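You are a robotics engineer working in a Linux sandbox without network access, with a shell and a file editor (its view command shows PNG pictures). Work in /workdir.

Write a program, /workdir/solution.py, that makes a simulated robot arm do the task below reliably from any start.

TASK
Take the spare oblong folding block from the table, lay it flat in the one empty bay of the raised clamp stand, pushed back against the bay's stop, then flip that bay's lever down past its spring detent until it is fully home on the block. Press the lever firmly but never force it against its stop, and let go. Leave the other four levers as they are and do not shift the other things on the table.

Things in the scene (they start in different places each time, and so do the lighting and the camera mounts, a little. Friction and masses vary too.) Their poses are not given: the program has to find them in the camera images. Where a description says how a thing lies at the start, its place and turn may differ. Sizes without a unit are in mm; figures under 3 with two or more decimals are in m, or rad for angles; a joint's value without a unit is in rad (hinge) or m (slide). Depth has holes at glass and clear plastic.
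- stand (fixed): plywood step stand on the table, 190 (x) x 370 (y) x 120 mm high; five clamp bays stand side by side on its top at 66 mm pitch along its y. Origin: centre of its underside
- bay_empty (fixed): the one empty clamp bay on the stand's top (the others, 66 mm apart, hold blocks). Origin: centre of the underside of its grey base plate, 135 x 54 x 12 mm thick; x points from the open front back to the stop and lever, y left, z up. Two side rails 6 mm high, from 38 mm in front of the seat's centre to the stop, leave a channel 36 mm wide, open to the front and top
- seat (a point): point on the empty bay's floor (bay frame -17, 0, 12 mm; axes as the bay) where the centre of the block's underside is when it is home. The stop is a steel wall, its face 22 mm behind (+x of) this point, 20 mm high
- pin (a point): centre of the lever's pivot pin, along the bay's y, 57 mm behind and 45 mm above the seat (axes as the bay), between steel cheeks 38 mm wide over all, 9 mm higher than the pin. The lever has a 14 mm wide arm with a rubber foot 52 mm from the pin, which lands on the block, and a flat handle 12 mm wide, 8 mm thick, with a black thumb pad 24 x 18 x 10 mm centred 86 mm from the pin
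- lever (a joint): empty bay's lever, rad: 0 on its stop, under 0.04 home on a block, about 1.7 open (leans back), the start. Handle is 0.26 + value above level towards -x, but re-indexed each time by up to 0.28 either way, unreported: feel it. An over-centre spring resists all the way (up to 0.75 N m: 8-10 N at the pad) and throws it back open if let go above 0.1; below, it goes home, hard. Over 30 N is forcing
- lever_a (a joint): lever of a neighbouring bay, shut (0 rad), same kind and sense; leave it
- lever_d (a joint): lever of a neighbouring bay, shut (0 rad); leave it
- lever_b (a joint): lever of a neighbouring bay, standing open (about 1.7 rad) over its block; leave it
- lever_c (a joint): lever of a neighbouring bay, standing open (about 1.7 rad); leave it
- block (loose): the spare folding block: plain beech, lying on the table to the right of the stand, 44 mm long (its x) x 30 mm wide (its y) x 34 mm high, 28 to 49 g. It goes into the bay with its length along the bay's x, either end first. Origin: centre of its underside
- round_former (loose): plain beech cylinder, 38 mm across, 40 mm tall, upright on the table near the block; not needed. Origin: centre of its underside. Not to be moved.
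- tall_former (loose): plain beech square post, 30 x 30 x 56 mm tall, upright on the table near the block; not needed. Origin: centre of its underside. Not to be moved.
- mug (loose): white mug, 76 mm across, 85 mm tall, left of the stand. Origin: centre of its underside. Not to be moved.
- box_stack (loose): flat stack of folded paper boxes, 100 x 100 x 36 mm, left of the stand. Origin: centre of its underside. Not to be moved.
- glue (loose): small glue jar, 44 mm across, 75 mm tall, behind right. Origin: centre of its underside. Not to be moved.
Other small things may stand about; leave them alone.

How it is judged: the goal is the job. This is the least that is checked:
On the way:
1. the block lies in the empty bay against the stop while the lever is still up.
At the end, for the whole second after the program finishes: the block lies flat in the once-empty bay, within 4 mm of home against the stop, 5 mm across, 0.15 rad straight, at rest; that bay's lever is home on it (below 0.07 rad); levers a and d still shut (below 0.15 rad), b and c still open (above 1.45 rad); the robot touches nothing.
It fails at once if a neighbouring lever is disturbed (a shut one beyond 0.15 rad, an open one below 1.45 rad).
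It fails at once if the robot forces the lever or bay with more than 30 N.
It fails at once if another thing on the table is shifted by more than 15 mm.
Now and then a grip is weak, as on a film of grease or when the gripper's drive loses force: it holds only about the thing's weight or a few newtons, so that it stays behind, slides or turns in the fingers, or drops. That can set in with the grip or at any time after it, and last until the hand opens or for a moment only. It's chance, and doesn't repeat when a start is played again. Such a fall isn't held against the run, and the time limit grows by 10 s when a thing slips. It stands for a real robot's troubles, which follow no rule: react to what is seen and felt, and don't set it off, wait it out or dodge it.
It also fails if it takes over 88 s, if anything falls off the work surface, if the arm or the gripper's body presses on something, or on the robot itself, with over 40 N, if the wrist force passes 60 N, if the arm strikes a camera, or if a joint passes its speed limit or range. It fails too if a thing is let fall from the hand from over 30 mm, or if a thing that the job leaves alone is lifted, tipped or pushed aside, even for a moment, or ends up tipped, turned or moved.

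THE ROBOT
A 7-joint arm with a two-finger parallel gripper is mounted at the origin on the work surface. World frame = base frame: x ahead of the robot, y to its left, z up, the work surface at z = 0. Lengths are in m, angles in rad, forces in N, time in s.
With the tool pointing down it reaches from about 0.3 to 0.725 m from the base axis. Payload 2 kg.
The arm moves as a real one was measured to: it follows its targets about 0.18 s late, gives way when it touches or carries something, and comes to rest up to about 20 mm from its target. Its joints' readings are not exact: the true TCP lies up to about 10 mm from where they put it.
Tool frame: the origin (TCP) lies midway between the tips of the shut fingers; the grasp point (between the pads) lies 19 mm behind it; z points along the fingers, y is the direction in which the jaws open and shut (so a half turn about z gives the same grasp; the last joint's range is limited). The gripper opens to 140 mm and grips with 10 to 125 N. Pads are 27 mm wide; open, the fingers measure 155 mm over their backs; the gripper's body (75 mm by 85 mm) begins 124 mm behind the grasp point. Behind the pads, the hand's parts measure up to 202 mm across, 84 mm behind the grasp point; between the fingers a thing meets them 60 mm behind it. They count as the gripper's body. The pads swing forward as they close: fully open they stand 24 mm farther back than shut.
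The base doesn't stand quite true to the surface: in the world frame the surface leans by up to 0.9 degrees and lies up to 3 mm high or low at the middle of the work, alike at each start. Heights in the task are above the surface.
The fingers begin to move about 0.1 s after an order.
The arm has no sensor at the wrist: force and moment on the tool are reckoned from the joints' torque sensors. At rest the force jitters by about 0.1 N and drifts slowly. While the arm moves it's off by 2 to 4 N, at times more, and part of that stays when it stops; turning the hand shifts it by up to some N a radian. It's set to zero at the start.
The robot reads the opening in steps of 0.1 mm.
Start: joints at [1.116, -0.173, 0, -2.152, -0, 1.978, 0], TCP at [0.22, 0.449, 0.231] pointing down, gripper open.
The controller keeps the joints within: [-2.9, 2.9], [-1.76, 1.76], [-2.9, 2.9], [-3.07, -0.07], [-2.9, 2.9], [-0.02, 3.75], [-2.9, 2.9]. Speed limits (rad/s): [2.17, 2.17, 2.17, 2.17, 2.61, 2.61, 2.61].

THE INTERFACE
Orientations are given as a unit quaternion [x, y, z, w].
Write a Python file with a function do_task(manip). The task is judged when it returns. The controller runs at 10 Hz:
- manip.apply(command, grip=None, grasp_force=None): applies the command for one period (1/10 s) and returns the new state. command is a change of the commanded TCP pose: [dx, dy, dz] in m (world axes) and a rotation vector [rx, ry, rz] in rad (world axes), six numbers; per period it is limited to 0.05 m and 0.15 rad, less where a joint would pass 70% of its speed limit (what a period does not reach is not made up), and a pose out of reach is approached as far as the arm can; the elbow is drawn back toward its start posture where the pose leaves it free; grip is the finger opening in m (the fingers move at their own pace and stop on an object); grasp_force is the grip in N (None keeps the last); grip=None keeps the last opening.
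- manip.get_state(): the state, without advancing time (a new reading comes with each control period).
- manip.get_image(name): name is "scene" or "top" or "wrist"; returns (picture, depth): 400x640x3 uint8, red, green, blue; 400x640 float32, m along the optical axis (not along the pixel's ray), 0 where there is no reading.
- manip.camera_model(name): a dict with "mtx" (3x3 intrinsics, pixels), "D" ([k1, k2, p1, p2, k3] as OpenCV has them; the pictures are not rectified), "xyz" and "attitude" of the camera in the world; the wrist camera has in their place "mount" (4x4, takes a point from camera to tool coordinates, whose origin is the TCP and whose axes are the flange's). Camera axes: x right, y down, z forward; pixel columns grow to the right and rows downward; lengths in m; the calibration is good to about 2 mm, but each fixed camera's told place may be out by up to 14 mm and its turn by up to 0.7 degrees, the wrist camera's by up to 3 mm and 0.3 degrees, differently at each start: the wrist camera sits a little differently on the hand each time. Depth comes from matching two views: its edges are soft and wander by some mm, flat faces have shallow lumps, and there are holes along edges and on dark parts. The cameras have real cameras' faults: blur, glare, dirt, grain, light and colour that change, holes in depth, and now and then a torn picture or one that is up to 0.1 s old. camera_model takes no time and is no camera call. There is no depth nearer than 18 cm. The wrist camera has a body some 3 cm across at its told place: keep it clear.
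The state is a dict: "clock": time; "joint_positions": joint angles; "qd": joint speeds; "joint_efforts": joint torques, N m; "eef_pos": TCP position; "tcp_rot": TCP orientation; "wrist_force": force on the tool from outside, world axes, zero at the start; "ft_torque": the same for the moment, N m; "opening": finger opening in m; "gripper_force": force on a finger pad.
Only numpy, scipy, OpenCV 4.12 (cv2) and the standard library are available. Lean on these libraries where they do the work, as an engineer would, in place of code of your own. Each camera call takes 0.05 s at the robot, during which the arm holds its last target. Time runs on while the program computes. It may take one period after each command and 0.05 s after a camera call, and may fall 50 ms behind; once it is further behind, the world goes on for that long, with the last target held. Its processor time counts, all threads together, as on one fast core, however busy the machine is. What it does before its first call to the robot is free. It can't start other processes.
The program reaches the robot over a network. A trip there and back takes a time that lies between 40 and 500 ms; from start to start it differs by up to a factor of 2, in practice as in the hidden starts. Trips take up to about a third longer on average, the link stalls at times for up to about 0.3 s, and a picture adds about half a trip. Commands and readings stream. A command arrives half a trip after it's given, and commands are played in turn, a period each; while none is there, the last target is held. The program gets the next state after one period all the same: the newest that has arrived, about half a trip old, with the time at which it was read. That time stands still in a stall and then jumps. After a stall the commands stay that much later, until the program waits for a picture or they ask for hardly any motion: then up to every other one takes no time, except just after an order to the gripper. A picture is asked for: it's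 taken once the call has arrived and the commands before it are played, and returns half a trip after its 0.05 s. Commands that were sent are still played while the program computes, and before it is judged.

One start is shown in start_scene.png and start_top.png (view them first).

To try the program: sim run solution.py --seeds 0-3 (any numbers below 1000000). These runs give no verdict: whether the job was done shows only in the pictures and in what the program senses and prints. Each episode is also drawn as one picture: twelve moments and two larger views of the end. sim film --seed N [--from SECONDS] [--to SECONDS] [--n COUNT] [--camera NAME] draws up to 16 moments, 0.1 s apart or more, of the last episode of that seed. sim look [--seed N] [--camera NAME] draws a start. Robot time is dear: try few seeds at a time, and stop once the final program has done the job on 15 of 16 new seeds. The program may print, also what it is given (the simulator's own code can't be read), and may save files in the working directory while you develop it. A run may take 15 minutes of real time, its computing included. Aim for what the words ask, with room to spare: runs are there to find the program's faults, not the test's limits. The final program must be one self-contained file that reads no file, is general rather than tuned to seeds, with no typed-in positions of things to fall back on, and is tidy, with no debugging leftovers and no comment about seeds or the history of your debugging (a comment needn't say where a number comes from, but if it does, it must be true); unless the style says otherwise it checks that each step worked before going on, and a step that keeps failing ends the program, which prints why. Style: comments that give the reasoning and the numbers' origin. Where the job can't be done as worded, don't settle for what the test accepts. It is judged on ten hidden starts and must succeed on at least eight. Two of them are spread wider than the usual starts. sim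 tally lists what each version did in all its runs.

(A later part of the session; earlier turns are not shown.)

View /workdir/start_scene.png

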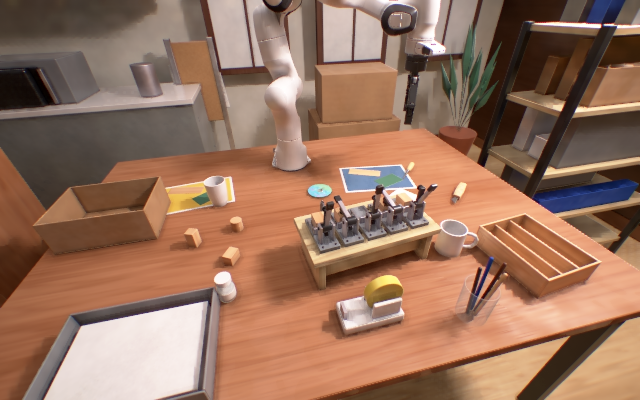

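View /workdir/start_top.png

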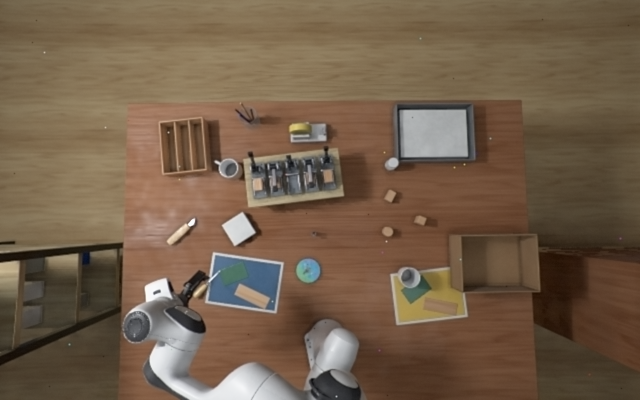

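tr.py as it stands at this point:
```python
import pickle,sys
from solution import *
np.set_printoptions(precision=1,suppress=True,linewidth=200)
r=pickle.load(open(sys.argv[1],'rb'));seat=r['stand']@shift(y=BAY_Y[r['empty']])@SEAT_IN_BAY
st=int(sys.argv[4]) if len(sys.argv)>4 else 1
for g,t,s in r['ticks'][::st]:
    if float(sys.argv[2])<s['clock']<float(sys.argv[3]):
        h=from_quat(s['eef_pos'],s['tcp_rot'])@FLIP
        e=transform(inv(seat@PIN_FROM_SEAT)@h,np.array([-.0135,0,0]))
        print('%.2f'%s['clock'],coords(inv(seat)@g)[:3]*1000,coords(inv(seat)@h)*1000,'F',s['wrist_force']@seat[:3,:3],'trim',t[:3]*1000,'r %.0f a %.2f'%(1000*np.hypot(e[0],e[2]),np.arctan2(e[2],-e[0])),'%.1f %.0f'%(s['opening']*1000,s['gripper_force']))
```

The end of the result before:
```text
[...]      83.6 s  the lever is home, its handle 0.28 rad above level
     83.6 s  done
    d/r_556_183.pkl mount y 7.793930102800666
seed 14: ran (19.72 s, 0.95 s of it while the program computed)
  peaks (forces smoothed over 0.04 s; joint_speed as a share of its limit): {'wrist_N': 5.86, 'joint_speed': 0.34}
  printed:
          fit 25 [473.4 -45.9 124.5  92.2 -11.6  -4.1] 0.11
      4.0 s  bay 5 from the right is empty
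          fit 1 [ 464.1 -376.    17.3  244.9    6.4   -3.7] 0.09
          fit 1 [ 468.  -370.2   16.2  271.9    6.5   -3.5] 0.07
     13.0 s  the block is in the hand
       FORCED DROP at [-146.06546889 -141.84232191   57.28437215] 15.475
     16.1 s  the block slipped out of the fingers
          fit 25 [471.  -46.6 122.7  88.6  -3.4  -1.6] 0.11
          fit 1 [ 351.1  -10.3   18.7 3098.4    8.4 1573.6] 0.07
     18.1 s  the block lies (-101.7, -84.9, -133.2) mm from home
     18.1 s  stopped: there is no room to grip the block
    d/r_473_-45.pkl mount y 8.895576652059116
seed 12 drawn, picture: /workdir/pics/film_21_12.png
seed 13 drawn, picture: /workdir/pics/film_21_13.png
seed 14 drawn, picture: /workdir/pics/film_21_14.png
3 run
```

```bash
cd /workdir; cat > v8.py <<'E'
import pickle,sys,glob
for f in ['d/r_584_-26.pkl','d/r_444_29.pkl','d/r_584_-30.pkl','d/r_504_151.pkl']:
    r=pickle.load(open(f,'rb'));T=[s for _,_,s in r['ticks']];print(f)
    i=1
    while i<len(T):
        if T[i]['gripper_force']>2 and T[i-1]['gripper_force']<=2 and T[i]['opening']>.02:
            print('  ',' '.join('%.2f:%.1f/%.0f'%(s['clock'],s['opening']*1000,s['gripper_force']) for s in T[i-2:i+8]));i+=5
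        i+=1
E
python3 v8.py; python3 tr.py d/r_556_183.pkl 0 64 5
```

```text
d/r_584_-26.pkl
   12.20:52.0/0 12.30:52.0/0 12.40:29.7/4 12.50:27.6/52 12.60:27.6/52 12.70:27.6/52 12.80:27.6/52 12.88:27.6/52 13.00:27.6/52 13.10:27.6/52
   25.48:52.0/0 25.57:52.0/0 25.68:29.7/4 25.77:27.7/51 25.88:27.7/51 25.97:27.7/51 26.07:27.7/51 26.18:27.7/51 26.27:27.7/51 26.38:27.7/51
   45.77:52.0/0 45.87:31.7/0 45.98:27.7/50 46.07:27.7/51 46.17:29.2/20 46.27:29.2/18 46.38:29.2/18 46.47:29.2/18 46.58:50.6/0 46.67:52.0/0
   46.77:52.0/0 46.88:52.0/0 46.98:29.7/3 47.08:27.7/51 47.17:27.7/51 47.27:29.0/22 47.38:29.0/21 47.48:29.0/21 47.57:29.0/21 47.67:50.6/0
   58.06:52.0/0 58.15:52.0/0 58.26:29.7/5 58.36:27.7/50 58.46:27.7/50 58.56:27.7/50 58.65:27.7/50 58.76:27.7/50 58.86:27.7/50 58.96:27.7/50
d/r_444_29.pkl
   12.03:52.0/0 12.12:51.1/0 12.22:28.3/35 12.32:27.3/52 12.43:27.3/52 12.53:29.7/7 12.62:29.8/4 12.72:29.8/4 12.82:29.8/4 12.93:29.8/4
   22.77:52.0/0 22.87:51.1/0 22.96:29.7/4 23.07:27.3/52 23.17:27.3/52 23.27:27.3/52 23.37:27.3/52 23.47:27.3/52 23.56:27.3/52 23.67:27.3/52
d/r_584_-30.pkl
   12.26:52.0/0 12.36:51.1/0 12.46:28.3/37 12.55:27.6/52 12.66:27.6/52 12.76:27.6/52 12.86:27.6/52 12.88:27.6/52 13.06:27.6/52 13.15:27.6/52
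   24.85:56.0/0 24.96:56.0/0 25.06:33.7/4 25.15:31.1/52 25.26:31.1/52 25.36:31.1/52 25.46:31.1/52 25.56:31.1/52 25.66:31.1/52 25.76:31.1/52
   39.85:66.0/0 39.95:45.8/0 40.06:41.4/50 40.16:41.4/50 40.25:41.4/51 40.36:41.4/51 40.46:41.4/51 40.56:41.4/50 40.65:41.4/50 40.76:41.4/50
   52.11:66.0/0 52.21:66.0/0 52.32:42.3/36 52.41:41.4/50 52.51:41.4/50 52.61:41.4/50 52.72:41.4/50 52.82:41.4/50 52.92:41.4/50 53.02:41.4/50
   64.65:66.0/0 64.75:45.8/0 64.85:41.5/50 64.94:41.5/50 65.04:41.5/50 65.15:41.5/50 65.24:41.5/50 65.35:41.5/50 65.45:41.5/50 65.55:41.5/50
   77.38:66.0/0 77.47:45.8/0 77.58:41.4/50 77.67:41.4/50 77.78:43.2/16 77.88:43.3/13 77.97:43.3/13 78.07:43.3/13 78.17:43.3/13 78.27:43.3/13
d/r_504_151.pkl
   12.85:52.0/0 12.95:44.1/0 13.05:27.6/52 13.15:27.6/52 13.25:27.6/52 13.35:27.6/52 13.45:27.6/52 13.54:27.6/52 13.65:27.6/52 13.75:27.6/52
   23.69:52.0/0 23.78:46.1/0 23.89:27.5/52 23.99:27.5/52 24.06:27.5/52 24.06:27.5/52 24.06:27.5/52 24.39:27.5/52 24.49:27.5/52 24.59:27.5/52
   33.55:52.0/0 33.64:46.1/0 33.75:27.6/52 33.85:27.6/52 33.94:27.6/52 34.05:27.6/52 34.15:27.6/52 34.25:27.6/52 34.35:27.6/52 34.44:27.6/52
   42.48:52.0/0 42.58:44.1/0 42.68:27.6/52 42.77:27.6/52 42.88:27.6/52 42.98:27.6/52 43.08:27.6/52 43.18:27.6/52 43.28:27.6/52 43.38:27.6/52
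   52.19:52.0/0 52.30:52.0/0 52.40:29.7/4 52.50:27.6/52 52.59:27.6/52 52.70:27.6/52 52.80:27.6/52 52.90:27.6/52 52.99:27.6/52 53.10:27.6/52
   61.32:52.0/0 61.42:44.1/0 61.52:27.6/52 61.62:27.6/52 61.71:28.9/24 61.82:29.7/8 61.92:29.7/8 62.02:29.7/8 62.11:29.7/8 62.21:29.7/8
0.46 [-339.5  369.8   94.8] [-339.5  369.8   92.8 1196.9   12.    10. ] F [-0.1  0.1  0.1] trim [0. 0. 0.] r 404 a 0.12 140.0 0
0.94 [-321.9  360.1  162.9] [-338.   373.2  104.1 1196.7    6.3   10. ] F [-0.6  0.6 -2.5] trim [0. 0. 0.] r 404 a 0.15 140.0 0
1.45 [-210.4  294.6  182.5] [-281.7  344.2  177.4 1035.5   -4.8   19.2] F [-0.7  1.9  1.5] trim [0. 0. 0.] r 370 a 0.37 140.0 0
1.95 [-81.4 218.4 181.2] [-155.4  261.9  178.8  626.    -3.5   22.3] F [1.4 2.6 1. ] trim [0. 0. 0.] r 260 a 0.54 140.0 0
2.46 [ 21.2 157.9 180.2] [-25.7 180.1 177.3 210.1 -12.5   0.6] F [ 2.8  3.5 -0. ] trim [0. 0. 0.] r 163 a 0.94 140.0 0
2.95 [ 32.1 151.5 180.1] [ 35.7 146.5 174.3  19.1  -9.7  -9.8] F [4.1 3.8 0.3] trim [0. 0. 0.] r 134 a 1.31 140.0 0
3.46 [ 32.1 151.5 180.1] [ 36.4 150.2 175.9  12.4  -8.2  -5.7] F [4.4 3.2 0.5] trim [0. 0. 0.] r 135 a 1.32 140.0 0
4.55 [ 24.9  90.2 180.4] [ 38.5 144.  175.4   0.3  -4.5  -2.8] F [3.5 5.9 1. ] trim [0. 0. 0.] r 134 a 1.33 140.0 0
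5.05 [  7.5 -56.6 181.1] [ 33.2  30.6 179.1 -23.   13.9  -9.5] F [3.6 4.5 1. ] trim [0. 0. 0.] r 139 a 1.30 140.0 0
5.55 [  -7.9 -186.1  181.8] [   4.5 -121.8  182.   -23.1   28.1   -3.2] F [4.5 3.  0.8] trim [0. 0. 0.] r 152 a 1.12 140.0 0
6.05 [ -10.3 -206.6  181.9] [  -9.7 -205.2  181.7  -24.9   27.     3.3] F [3.5 4.4 1. ] trim [0. 0. 0.] r 159 a 1.04 140.0 0
6.55 [ -10.3 -206.6  181.9] [ -10.  -205.2  182.2  -21.2   27.    -2.5] F [3.7 4.9 1.1] trim [0. 0. 0.] r 159 a 1.04 140.0 0
7.31 [ -20.  -225.4  182.1] [  -9.9 -209.   181.8  -25.8   24.1   -7.7] F [3.7 5.2 0.8] trim [0. 0. 0.] r 159 a 1.04 86.4 0
7.81 [ -43.1 -270.4  182.5] [ -18.4 -240.7  180.3 -327.8  -45.5   -7.5] F [5.3 5.9 0.6] trim [0. 0. 0.] r 161 a 0.99 52.0 0
8.31 [ -65.7 -314.4  177.3] [ -45.7 -284.1  182.1 -809.2 -161.5  -21.1] F [6.2 6.3 0. ] trim [0. 0. 0.] r 175 a 0.88 52.0 0
8.81 [ -74.4 -329.1   74.9] [  -66.7  -320.    161.2 -1214.5  -267.5   -25.5] F [6.2 3.4 1.5] trim [0. 0. 0.] r 171 a 0.72 52.0 0
9.31 [ -75.8 -329.5  -38.7] [  -74.1  -327.7    33.7 -1291.2  -293.5   -20.8] F [5.5 2.6 0.2] trim [0. 0. 0.] r 136 a -0.11 52.0 0
9.81 [ -75.9 -329.6  -47.9] [  -78.5  -327.4   -49.3 -1291.4  -286.5   -32.8] F [7.4 2.9 0.9] trim [0. 0. 0.] r 170 a -0.61 52.0 0
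10.57 [ -73.7 -329.4  -58.1] [  -77.8  -327.3   -50.5 -1290.5  -286.9   -32.1] F [7.3 3.5 1.3] trim [0. 0. 0.] r 170 a -0.62 52.0 0
11.07 [ -70.2 -332.8  -82.1] [  -72.5  -327.8   -65.9 -1246.7  -298.8   -20.5] F [6.7 4.4 0.4] trim [ 0.2 -1.5  0. ] r 176 a -0.71 52.0 0
11.57 [ -68.  -339.9 -105.9] [  -71.1  -335.    -90.6 -1221.4  -300.5   -17.8] F [5.5 3.3 0.3] trim [ 1.3 -2.1  0.2] r 192 a -0.81 52.0 0
12.07 [ -67.  -343.3 -117.3] [  -72.2  -339.4  -114.3 -1228.   -297.6   -13.2] F [ 7.   2.8 -0.8] trim [ 2.7 -2.7  0.5] r 211 a -0.89 52.0 0
12.57 [ -67.  -343.3 -117.3] [  -68.6  -343.3  -117.3 -1231.1  -298.7   -12.7] F [ 5.5  4.5 -0.4] trim [ 6.9 -5.7  0.1] r 211 a -0.91 52.0 0
13.07 [ -67.  -343.3 -117.3] [  -66.2  -345.6  -117.4 -1232.2  -300.9   -12.2] F [5.4 4.3 1. ] trim [ 7.3 -4.2 -0. ] r 210 a -0.92 52.0 0
13.57 [ -67.  -343.3 -117.3] [  -65.3  -343.8  -117.6 -1229.9  -301.1   -12. ] F [5.6 3.1 1.3] trim [ 6.9 -2.8  0.1] r 209 a -0.92 52.0 0
14.07 [ -66.9 -343.3 -108.9] [  -64.4  -343.9  -117.2 -1229.5  -302.3   -11.5] F [5.4 3.8 1.7] trim [ 6.9 -2.8  0.1] r 208 a -0.92 27.2 52
14.57 [ -66.4 -343.1  -69.3] [  -56.9  -345.6  -103.7 -1247.6  -307.4     8.2] F [ 7.9  4.8 -4.1] trim [ 3.4 -1.7  0.1] r 193 a -0.91 27.2 52
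15.07 [ -66.5 -343.1  -39.5] [  -58.9  -348.    -69.7 -1243.2  -314.3    -0.6] F [ 5.5  4.  -1.2] trim [ 0.6 -0.5  0.1] r 169 a -0.78 27.2 52
15.58 [ -81.2 -343.    41. ] [  -61.9  -348.6   -10.7 -1227.7  -307.    -13.4] F [ 6.7  2.4 -1.9] trim [ 0.3 -0.2  0. ] r 137 a -0.45 27.2 52
16.07 [-137.9 -332.    49.8] [ -96.  -354.6   46.9 -955.2 -303.4  -33.6] F [ 6.4  3.1 -0.7] trim [ 0.1 -0.1  0. ] r 160 a -0.01 27.2 52
16.57 [-150.3 -242.8   49.7] [-145.3 -313.9   46.7 -584.2 -289.4  -26.2] F [4.8 2.6 0.5] trim [ 0.1 -0.   0. ] r 213 a -0.01 27.2 52
17.07 [-149.4 -132.9   49.8] [-141.9 -200.4   47.1 -363.3 -300.1  -13.8] F [ 3.6  4.1 -1.2] trim [ 0. -0.  0.] r 211 a -0.01 27.2 52
17.57 [-142.9  -28.7   49.8] [-141.9  -88.6   48.7 -145.4 -307.2   -9.5] F [2.3 3.  0.2] trim [ 0. -0.  0.] r 212 a -0.00 27.2 52
18.07 [-62.6  -0.8  48.7] [-129.3  -14.6   51.7   -6.1 -318.4  -10.8] F [-0.1  4.2  0.5] trim [ 0. -0.  0.] r 199 a 0.01 27.2 52
18.57 [-30.   -1.1  46.3] [ -52.8    2.    44.7  -17.9 -294.1    8.6] F [2.2 3.1 0.2] trim [ 0. -0.  0.] r 123 a -0.03 36.0 0
19.07 [-19.6  -1.   83.1] [ -28.4    2.6   46.   -21.3 -295.6   10.1] F [ 2.2  2.7 -1.1] trim [ 0. -0.  0.] r 98 a -0.03 0.0 0
19.57 [-32.8   0.9 176.1] [ -18.1   -1.5  122.1  -19.3 -281.7   -6.2] F [1.6 4.7 0.4] trim [ 0. -0.  0.] r 115 a 0.69 0.0 0
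20.08 [-48.6   2.6 181.6] [-47.4  -3.9 182.6 -21.1 -72.  -15.2] F [4.2 3.4 0.2] trim [ 0. -0.  0.] r 180 a 0.86 22.3 0
20.57 [-48.6   2.6 181.6] [-43.   -1.2 175.4 -19.8  -8.8 -18.8] F [4.3 3.3 0.6] trim [ 0. -0.  0.] r 173 a 0.85 139.7 0
21.42 [-51.3   0.7 181.6] [-43.   -0.9 176.4 -19.2  -9.  -17.8] F [4.5 2.5 0.4] trim [ 0. -0.  0.] r 173 a 0.86 140.0 0
21.92 [-88.7 -26.6 182.2] [-51.1  -6.6 177.3 -43.2  18.3 -13.6] F [5.3 3.8 1. ] trim [ 0. -0.  0.] r 180 a 0.83 52.0 0
22.42 [-138.9  -63.2  182.9] [ -88.3  -29.6  177.1 -342.7  171.2   -7.5] F [6.6 4.7 1.3] trim [ 0. -0.  0.] r 207 a 0.71 52.0 0
22.92 [-189.1  -99.8  183.7] [-129.8  -70.7  179.9 -789.   393.6   -4.7] F [8.3 3.3 0.9] trim [ 0. -0.  0.] r 241 a 0.62 52.0 0
23.43 [-222.9 -124.2  133.5] [ -179.   -115.8   177.  -1247.9   615.9   -10.4] F [ 8.4 -0.7  0.8] trim [ 0. -0.  0.] r 277 a 0.53 52.0 0
23.91 [-226.3 -125.9   -6.7] [ -224.   -135.3   134.6 -1552.9   762.5   -24.7] F [ 5.4 -3.4  1.1] trim [ 0. -0.  0.] r 298 a 0.34 52.0 0
24.42 [-226.9 -126.   -57.9] [ -228.2  -125.8    -3.1 -1573.3   775.    -12.4] F [ 7.1 -2.8  0.1] trim [ 0. -0.  0.] r 288 a -0.13 52.0 0
24.92 [-226.9 -126.   -57.9] [ -233.7  -124.5   -59.2 -1589.    787.3   -41.9] F [ 6.1 -1.9 -1.8] trim [ 0. -0.  0.] r 306 a -0.31 52.0 0
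25.83 [-230.2 -116.6  -69.7] [ -232.2  -124.9   -59.  -1587.9   785.8   -36.5] F [ 5.9 -2.3 -0.2] trim [ 0. -0.  0.] r 304 a -0.32 52.0 0
26.34 [-232.2  -99.9  -87.8] [ -231.8  -110.3   -75.3 -1570.7   788.4   -16.1] F [ 6.6 -2.9  0.6] trim [ 2.9 -0.7 -1.2] r 309 a -0.37 52.0 0
26.83 [-232.4  -82.2 -105.3] [ -231.    -93.7   -93.6 -1564.7   793.4     2.1] F [ 5.7 -1.9  0.2] trim [ 2.  -1.3 -1.8] r 316 a -0.42 52.0 0
27.33 [-232.5  -75.5 -111.9] [ -232.8   -77.2  -110.  -1566.    792.6    -2.9] F [ 7.6 -1.7  0.1] trim [ 1.4 -0.4 -2.7] r 324 a -0.47 52.0 0
27.83 [-232.5  -75.5 -111.9] [ -232.4   -75.7  -111.8 -1567.4   791.9    -4.1] F [ 7.9 -1.9  1.8] trim [ 1.7  0.1 -3.4] r 325 a -0.47 31.7 1
28.33 [-232.3  -75.4  -95.6] [ -232.1   -75.6  -111.6 -1568.1   792.6    -3.4] F [ 6.6 -1.9  5.4] trim [ 1.7  0.1 -3.4] r 324 a -0.47 27.6 51
28.83 [-231.9  -75.3  -61.9] [ -225.4   -78.8   -93.5 -1543.5   787.4    28.8] F [ 7.4 -2.1 -2.2] trim [-0.8  1.7 -3.4] r 311 a -0.43 27.6 51
29.34 [-229.9  -75.7  -30.4] [ -226.6   -77.2   -64.8 -1542.8   785.2    23.5] F [ 7.9 -2.7 -2.9] trim [-0.3  0.8 -1.5] r 301 a -0.34 27.6 51
29.83 [-218.9  -79.5  -16.1] [ -224.4   -80.6   -27.4 -1359.5   694.8    25.9] F [ 6.8 -2.3 -0.6] trim [-0.1  0.3 -0.7] r 291 a -0.22 27.6 51
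30.32 [-206.3  -84.   -16.2] [-215.3  -77.7  -19.9 -960.9  504.4  -10.6] F [ 7.   0.2 -0.7] trim [-0.1  0.2 -0.3] r 285 a -0.21 27.6 51
30.83 [-193.7  -88.5  -16.3] [-196.2  -82.   -18.1 -498.7  302.3    0.6] F [ 6.7  3.5 -0. ] trim [-0.   0.1 -0.1] r 271 a -0.22 27.6 51
31.33 [-181.1  -93.   -16.5] [-183.8  -86.5  -19.3  -45.7   87.5   11.8] F [3.4 3.4 0.2] trim [-0.   0.  -0.1] r 262 a -0.24 27.6 51
31.83 [-168.4  -97.6  -16.6] [-174.4  -97.3  -18.9  399.6 -135.8   27.8] F [1.8 4.  0.6] trim [-0.  0. -0.] r 252 a -0.26 27.6 51
32.33 [-155.8 -102.1  -16.7] [-169.8 -104.6  -20.3  853.3 -367.2   29.8] F [1.1 1.9 0.4] trim [-0.  0. -0.] r 245 a -0.29 27.6 51
32.83 [-144.1 -106.3  -24.3] [-156.9  -95.6  -13.3 1300.5 -640.     1.1] F [ 0.4 -1.6 -2.2] trim [-0.  0. -0.] r 227 a -0.30 27.6 51
33.33 [-141.9 -107.5  -82.9] [-143.9  -92.3  -27.  1590.  -821.5  -24.6] F [ 0.6 -3.  -0.4] trim [-0.  0. -0.] r 217 a -0.39 27.6 51
33.84 [-142.  -107.6  -90.2] [-154.4 -105.6  -93.6 1584.9 -749.8   76.8] F [ 2.3 -2.4  0.3] trim [-0.  0. -0.] r 258 a -0.61 27.6 51
34.34 [-142.  -107.6  -90.2] [-149.8 -105.7  -91.1 1606.5 -776.3   47.6] F [ 0.6 -1.2 -1.7] trim [-0.  0. -0.] r 253 a -0.61 27.6 51
34.84 [-142.1 -107.6  -94.6] [-148.1 -105.2  -90.4 1618.3 -781.3   37.2] F [-0.1 -1.9 -2.1] trim [ 2.8 -1.2 -0. ] r 251 a -0.62 27.6 51
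35.33 [-142.2 -107.6 -106. ] [-142.6 -105.   -96.2 1627.3 -777.2   19.6] F [ 0.6 -2.6 -1.8] trim [ 6.8 -4.1 -0. ] r 250 a -0.65 27.6 51
35.83 [-142.3 -107.7 -116.9] [-141.1 -106.2 -102.2 1634.6 -772.2   12.3] F [ 1.5 -1.9 -1. ] trim [ 5.9 -6.5 -0. ] r 252 a -0.67 27.6 51
36.33 [-142.5 -107.7 -127.9] [-142.7 -107.8 -113.  1628.6 -771.6   26.1] F [ 3.3 -2.6 -1.8] trim [ 5.5 -7.3 -0. ] r 260 a -0.70 27.6 51
36.83 [-142.2 -107.6 -128.6] [-141.3 -107.1 -116.4 1633.1 -783.5   20.2] F [ 2.  -3.9  3.1] trim [ 5.6 -7.2 -0. ] r 261 a -0.71 27.6 51
37.33 [-141.6 -107.4 -116.3] [-140.8 -109.1 -115.5 1657.6 -783.2   10.6] F [ 1.1 -2.9 -2.4] trim [ 5.6 -7.2 -0. ] r 260 a -0.71 47.9 0
37.84 [-139.8 -127.2  -96.2] [-139.7 -116.6 -112.6 1663.7 -776.2    5.5] F [ 0.2 -2.7 -3.5] trim [ 5.1 -6.8  0.3] r 257 a -0.71 51.6 0
38.33 [-138.3 -142.4  -78.7] [-135.7 -141.9  -87.8 1636.4 -765.5   10.5] F [ 2.1 -3.3 -3.6] trim [ 2.4 -2.2  3.9] r 239 a -0.64 51.6 0
38.84 [-137.3 -142.1    9.2] [-136.8 -142.2  -61.3 1619.8 -781.9   27. ] F [ 1.6 -3.7 -3.7] trim [ 1.1 -1.   1.7] r 225 a -0.54 51.6 0
39.33 [-135.6 -141.   148.7] [-132.  -141.    73.2 1617.4 -792.3   22.3] F [ 2.  -2.8 -1.9] trim [ 0.5 -0.4  0.8] r 189 a 0.10 51.6 0
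39.83 [-136.  -133.5  183.1] [-130.7 -140.8  161.9 1558.3 -752.2   17.2] F [ 0.7 -2.6 -4. ] trim [ 0.2 -0.2  0.3] r 216 a 0.52 51.6 0
40.33 [-136.9 -124.   183.1] [-129.3 -131.7  195.9 1193.5 -591.7   54.5] F [ 1.3 -3.3 -0.5] trim [ 0.1 -0.1  0.2] r 238 a 0.65 109.4 0
40.83 [-137.9 -114.4  183.1] [-138.2 -112.5  193.   760.  -360.7   46. ] F [ 1.1  0.7 -0.4] trim [ 0.  -0.   0.1] r 250 a 0.61 140.0 0
41.33 [-138.6 -107.2  183.1] [-142.3 -106.7  184.5  302.7 -148.7    1.4] F [0.8 1.3 0.7] trim [ 0. -0.  0.] r 253 a 0.58 140.0 0
41.83 [-138.7 -106.6  183.1] [-139.2 -107.2  184.2    5.4  -16.9   -9.5] F [ 2.9  3.1 -0.3] trim [ 0. -0.  0.] r 252 a 0.59 140.0 0
42.33 [-138.7 -106.6  183.1] [-139.3 -105.6  184.6  -16.1    0.9   -6.6] F [4.7 5.2 0.3] trim [ 0. -0.  0.] r 252 a 0.59 140.0 0
42.84 [-138.7 -106.6  183.1] [-142.  -104.9  185.   -16.1    7.8   -4. ] F [4.7 4.2 0.3] trim [ 0. -0.  0.] r 254 a 0.58 140.0 0
43.83 [-138.2 -107.   183.1] [-144.1 -104.2  185.1    4.1   14.3   -4.8] F [ 5.2  3.7 -0.6] trim [ 0. -0.  0.] r 256 a 0.58 67.7 0
44.33 [-137.1 -107.9  183.1] [-145.8 -104.3  185.8  361.7   17.9    2.1] F [ 2.6  2.5 -0.4] trim [ 0. -0.  0.] r 257 a 0.58 52.0 0
44.83 [-136.  -108.8  183.1] [-146.4 -104.9  186.3  859.7   12.7   12.7] F [1.7 3.  0.8] trim [ 0. -0.  0.] r 255 a 0.59 52.0 0
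45.33 [-135.5 -109.7  153.9] [-144.9 -105.9  185.9 1350.5   -1.2   15.9] F [2.  0.7 0. ] trim [ 0. -0.  0.] r 249 a 0.60 52.0 0
45.83 [-137.  -110.3   19.7] [-137.4 -106.6  113.1 1587.3   -7.8    6.6] F [ 2.7 -1.   1.3] trim [ 0. -0.  0.] r 206 a 0.34 52.0 0
46.33 [-137.8 -110.5  -45.1] [-144.1 -103.7  -18.3 1602.6   -5.6   11.7] F [ 1.2 -0.   0. ] trim [ 0. -0.  0.] r 210 a -0.31 52.0 0
46.83 [-137.8 -110.5  -45.3] [-145.1 -107.   -40.3 1603.3   -3.3   19.2] F [ 2.8 -1.2  2.4] trim [ 0. -0.  0.] r 219 a -0.40 52.0 0
47.52 [-137.1 -110.4  -60.8] [-144.3 -108.5  -40.4 1604.9    1.3   16.2] F [ 2.3 -0.7  1.7] trim [ 0. -0.  0.] r 218 a -0.40 52.0 0
48.02 [-136.8 -110.3  -85.8] [-140.8 -110.4  -62.7 1614.9    5.4    6.1] F [ 2.1 -2.2  2.6] trim [ 6.  -2.   0.3] r 225 a -0.50 52.0 0
48.52 [-136.9 -110.3 -110.8] [-135.8 -111.1  -87.6 1638.5    0.3    2.3] F [ 1.6 -1.3  1.6] trim [ 7.7 -1.4  0.4] r 233 a -0.60 52.0 0
49.02 [-136.9 -110.3 -118.7] [-136.3 -110.4 -110.5 1634.1   -2.4    6. ] F [ 1.9 -0.2  1.3] trim [ 7.  -1.  -2.1] r 247 a -0.68 52.0 0
49.52 [-136.9 -110.3 -118.7] [-136.1 -110.3 -116.3 1631.5   -1.7    3.2] F [ 1.3 -1.1  1.4] trim [ 6.3 -0.8 -8.8] r 251 a -0.70 52.0 0
50.03 [-136.9 -110.3 -118.7] [-137.1 -110.3 -121.  1630.5   -0.9    3.6] F [ 1.1 -0.9  1.6] trim [ 5.9 -0.8 -8.6] r 255 a -0.71 52.0 0
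50.52 [-136.9 -110.3 -118.7] [-137.1 -110.4 -121.  1629.6   -0.6    3.6] F [ 0.9 -0.5  1.6] trim [ 6.1 -0.7 -6.2] r 255 a -0.71 52.0 0
51.02 [-136.9 -110.3 -118.7] [-137.1 -110.3 -120.9 1628.7   -0.5    3.5] F [ 0.7 -0.5  1.6] trim [ 6.3 -0.7 -3.8] r 255 a -0.71 52.0 0
51.52 [-136.9 -110.3 -118.7] [-137.1 -110.3 -120.9 1628.    -0.5    3.4] F [ 0.3 -0.6  1.9] trim [ 6.4 -0.7 -1.3] r 255 a -0.71 52.0 0
52.02 [-136.9 -110.3 -118.7] [-134.1 -110.2 -117.4 1627.4   -0.    -5.2] F [ 0.5 -0.6 -0.4] trim [ 6.5 -0.7 -0.9] r 250 a -0.71 27.6 51
52.52 [-136.7 -110.2  -94.5] [-133.5 -110.3 -116.7 1627.1    0.3   -7.1] F [ 0.  -0.2 -1.2] trim [ 6.5 -0.7 -0.9] r 249 a -0.71 27.6 51
53.02 [-136.3 -110.1  -67.3] [-133.6 -109.7  -82.1 1627.1   -2.    -7.8] F [ 0.9 -0.4 -0.7] trim [ 2.5 -0.3 -0.7] r 228 a -0.59 27.6 51
53.52 [-136.5 -110.1   -3.8] [-137.5 -109.4  -57.3 1627.8   -2.7    1.1] F [ 1.7 -0.2 -1.3] trim [ 1.1 -0.2 -0.3] r 219 a -0.49 27.6 51
54.02 [-140.6 -110.1   49.2] [-136.3 -110.8   29.  1569.6   -0.4   -1.4] F [ 2.2 -0.6 -0.7] trim [ 0.5 -0.1 -0.1] r 194 a -0.08 27.6 51
54.53 [-147.6 -104.3   49.8] [-141.8 -110.1   50.  1154.     2.2   -6.8] F [ 1.9  2.5 -1. ] trim [ 0.2 -0.  -0.1] r 204 a 0.02 27.6 51
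55.02 [-148.8  -50.9   49.8] [-144.3  -85.7   51.4  661.2    0.6   -4.4] F [1.8 1.5 1. ] trim [ 0.1 -0.  -0. ] r 212 a 0.03 27.6 51
55.52 [-116.8   -3.4   49.8] [-146.8  -27.2   49.7  177.9   -2.8  -16.7] F [ 1.8  2.5 -0.1] trim [ 0. -0. -0.] r 217 a 0.02 27.6 51
56.02 [-27.8  -1.1  42.2] [-93.2  -0.1  58.4  -7.7 -10.3 -11.5] F [3.  4.6 0.4] trim [ 0. -0. -0.] r 164 a 0.08 27.6 51
56.52 [-13.4  -1.2  38. ] [-26.2  -2.2  40.1 -17.5  16.7   3.7] F [2.9 3.5 0.6] trim [ 0. -0. -0.] r 97 a -0.05 27.6 51
57.03 [-13.4  -1.2  38. ] [-22.5   1.   40.1 -15.6  15.9   4.8] F [3.  2.2 0.3] trim [ 0. -0. -0.] r 93 a -0.05 27.6 51
57.84 [-16.1   0.   28.4] [-23.2   2.   37.5 -10.9  20.    4.5] F [4.2 2.9 1.1] trim [ 0. -0. -0.] r 94 a -0.08 27.6 51
58.34 [-16.1   0.   28.4] [-18.6   1.4  32.   -4.6  12.9   2.5] F [2.7 2.3 1.1] trim [ 6.9 -3.  -7.3] r 90 a -0.14 27.6 51
58.83 [-16.1   0.   28.4] [-14.3  -0.5  26.4   0.5   0.3  -1.1] F [2.1 3.7 0.8] trim [ 7.1 -3.5 -8.1] r 87 a -0.22 27.6 51
59.34 [-16.1   0.   28.4] [-14.4   0.1  26.3   2.1  -0.   -0. ] F [2.7 3.6 0.9] trim [ 5.2 -3.1 -5.7] r 87 a -0.22 27.6 51
59.84 [-16.1   0.   28.4] [-14.5   0.6  26.4   1.2   0.    1.3] F [2.4 3.2 0.6] trim [ 3.3 -3.3 -3.4] r 87 a -0.22 27.6 51
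60.34 [-16.1   0.   28.4] [-14.4   0.4  26.4  -0.3  -0.2   0.7] F [2.4 3.4 0.5] trim [ 1.5 -3.7 -1.2] r 87 a -0.22 27.6 51
60.84 [-16.1   0.   28.4] [-14.    0.4  27.7  -0.1  -2.6   0.7] F [2.5 3.  0.3] trim [-0.5 -4.   0.6] r 86 a -0.20 27.6 51
61.34 [-16.1   0.   28.4] [-13.6   0.5  28.8   0.2  -4.9   1.1] F [ 2.8  3.1 -0.1] trim [-3.  -4.2  0.7] r 86 a -0.19 27.6 51
61.84 [-16.1   0.   28.4] [-14.7   0.3  28.6   0.1  -1.8   0.7] F [ 3.5  2.8 -0. ] trim [-5.6 -4.5  0.2] r 87 a -0.19 27.6 51
62.34 [-16.1   0.   18. ] [-17.6  -0.4  26.7  -0.3   5.   -0.8] F [3.3 2.7 0.9] trim [-6.1 -4.5  0.2] r 90 a -0.20 27.6 51
62.84 [-16.1   0.    8.1] [-24.4  -1.9  20.4  -0.7  18.9  -3.8] F [3.6 4.1 1.8] trim [-1.1 -3.8  0.2] r 98 a -0.25 27.6 51
63.34 [-16.1   0.   -1.8] [-18.7  -0.8  14.   -0.5   6.5  -1.5] F [2.1 3.9 2.9] trim [ 6.9 -2.6  0.3] r 94 a -0.33 27.6 51
63.85 [-16.1  -0.  -11.7] [-13.7  -0.2  14.   -0.6  -6.5   0.5] F [0.9 3.3 8.2] trim [ 7.2 -2.   0.3] r 90 a -0.35 27.6 52
```

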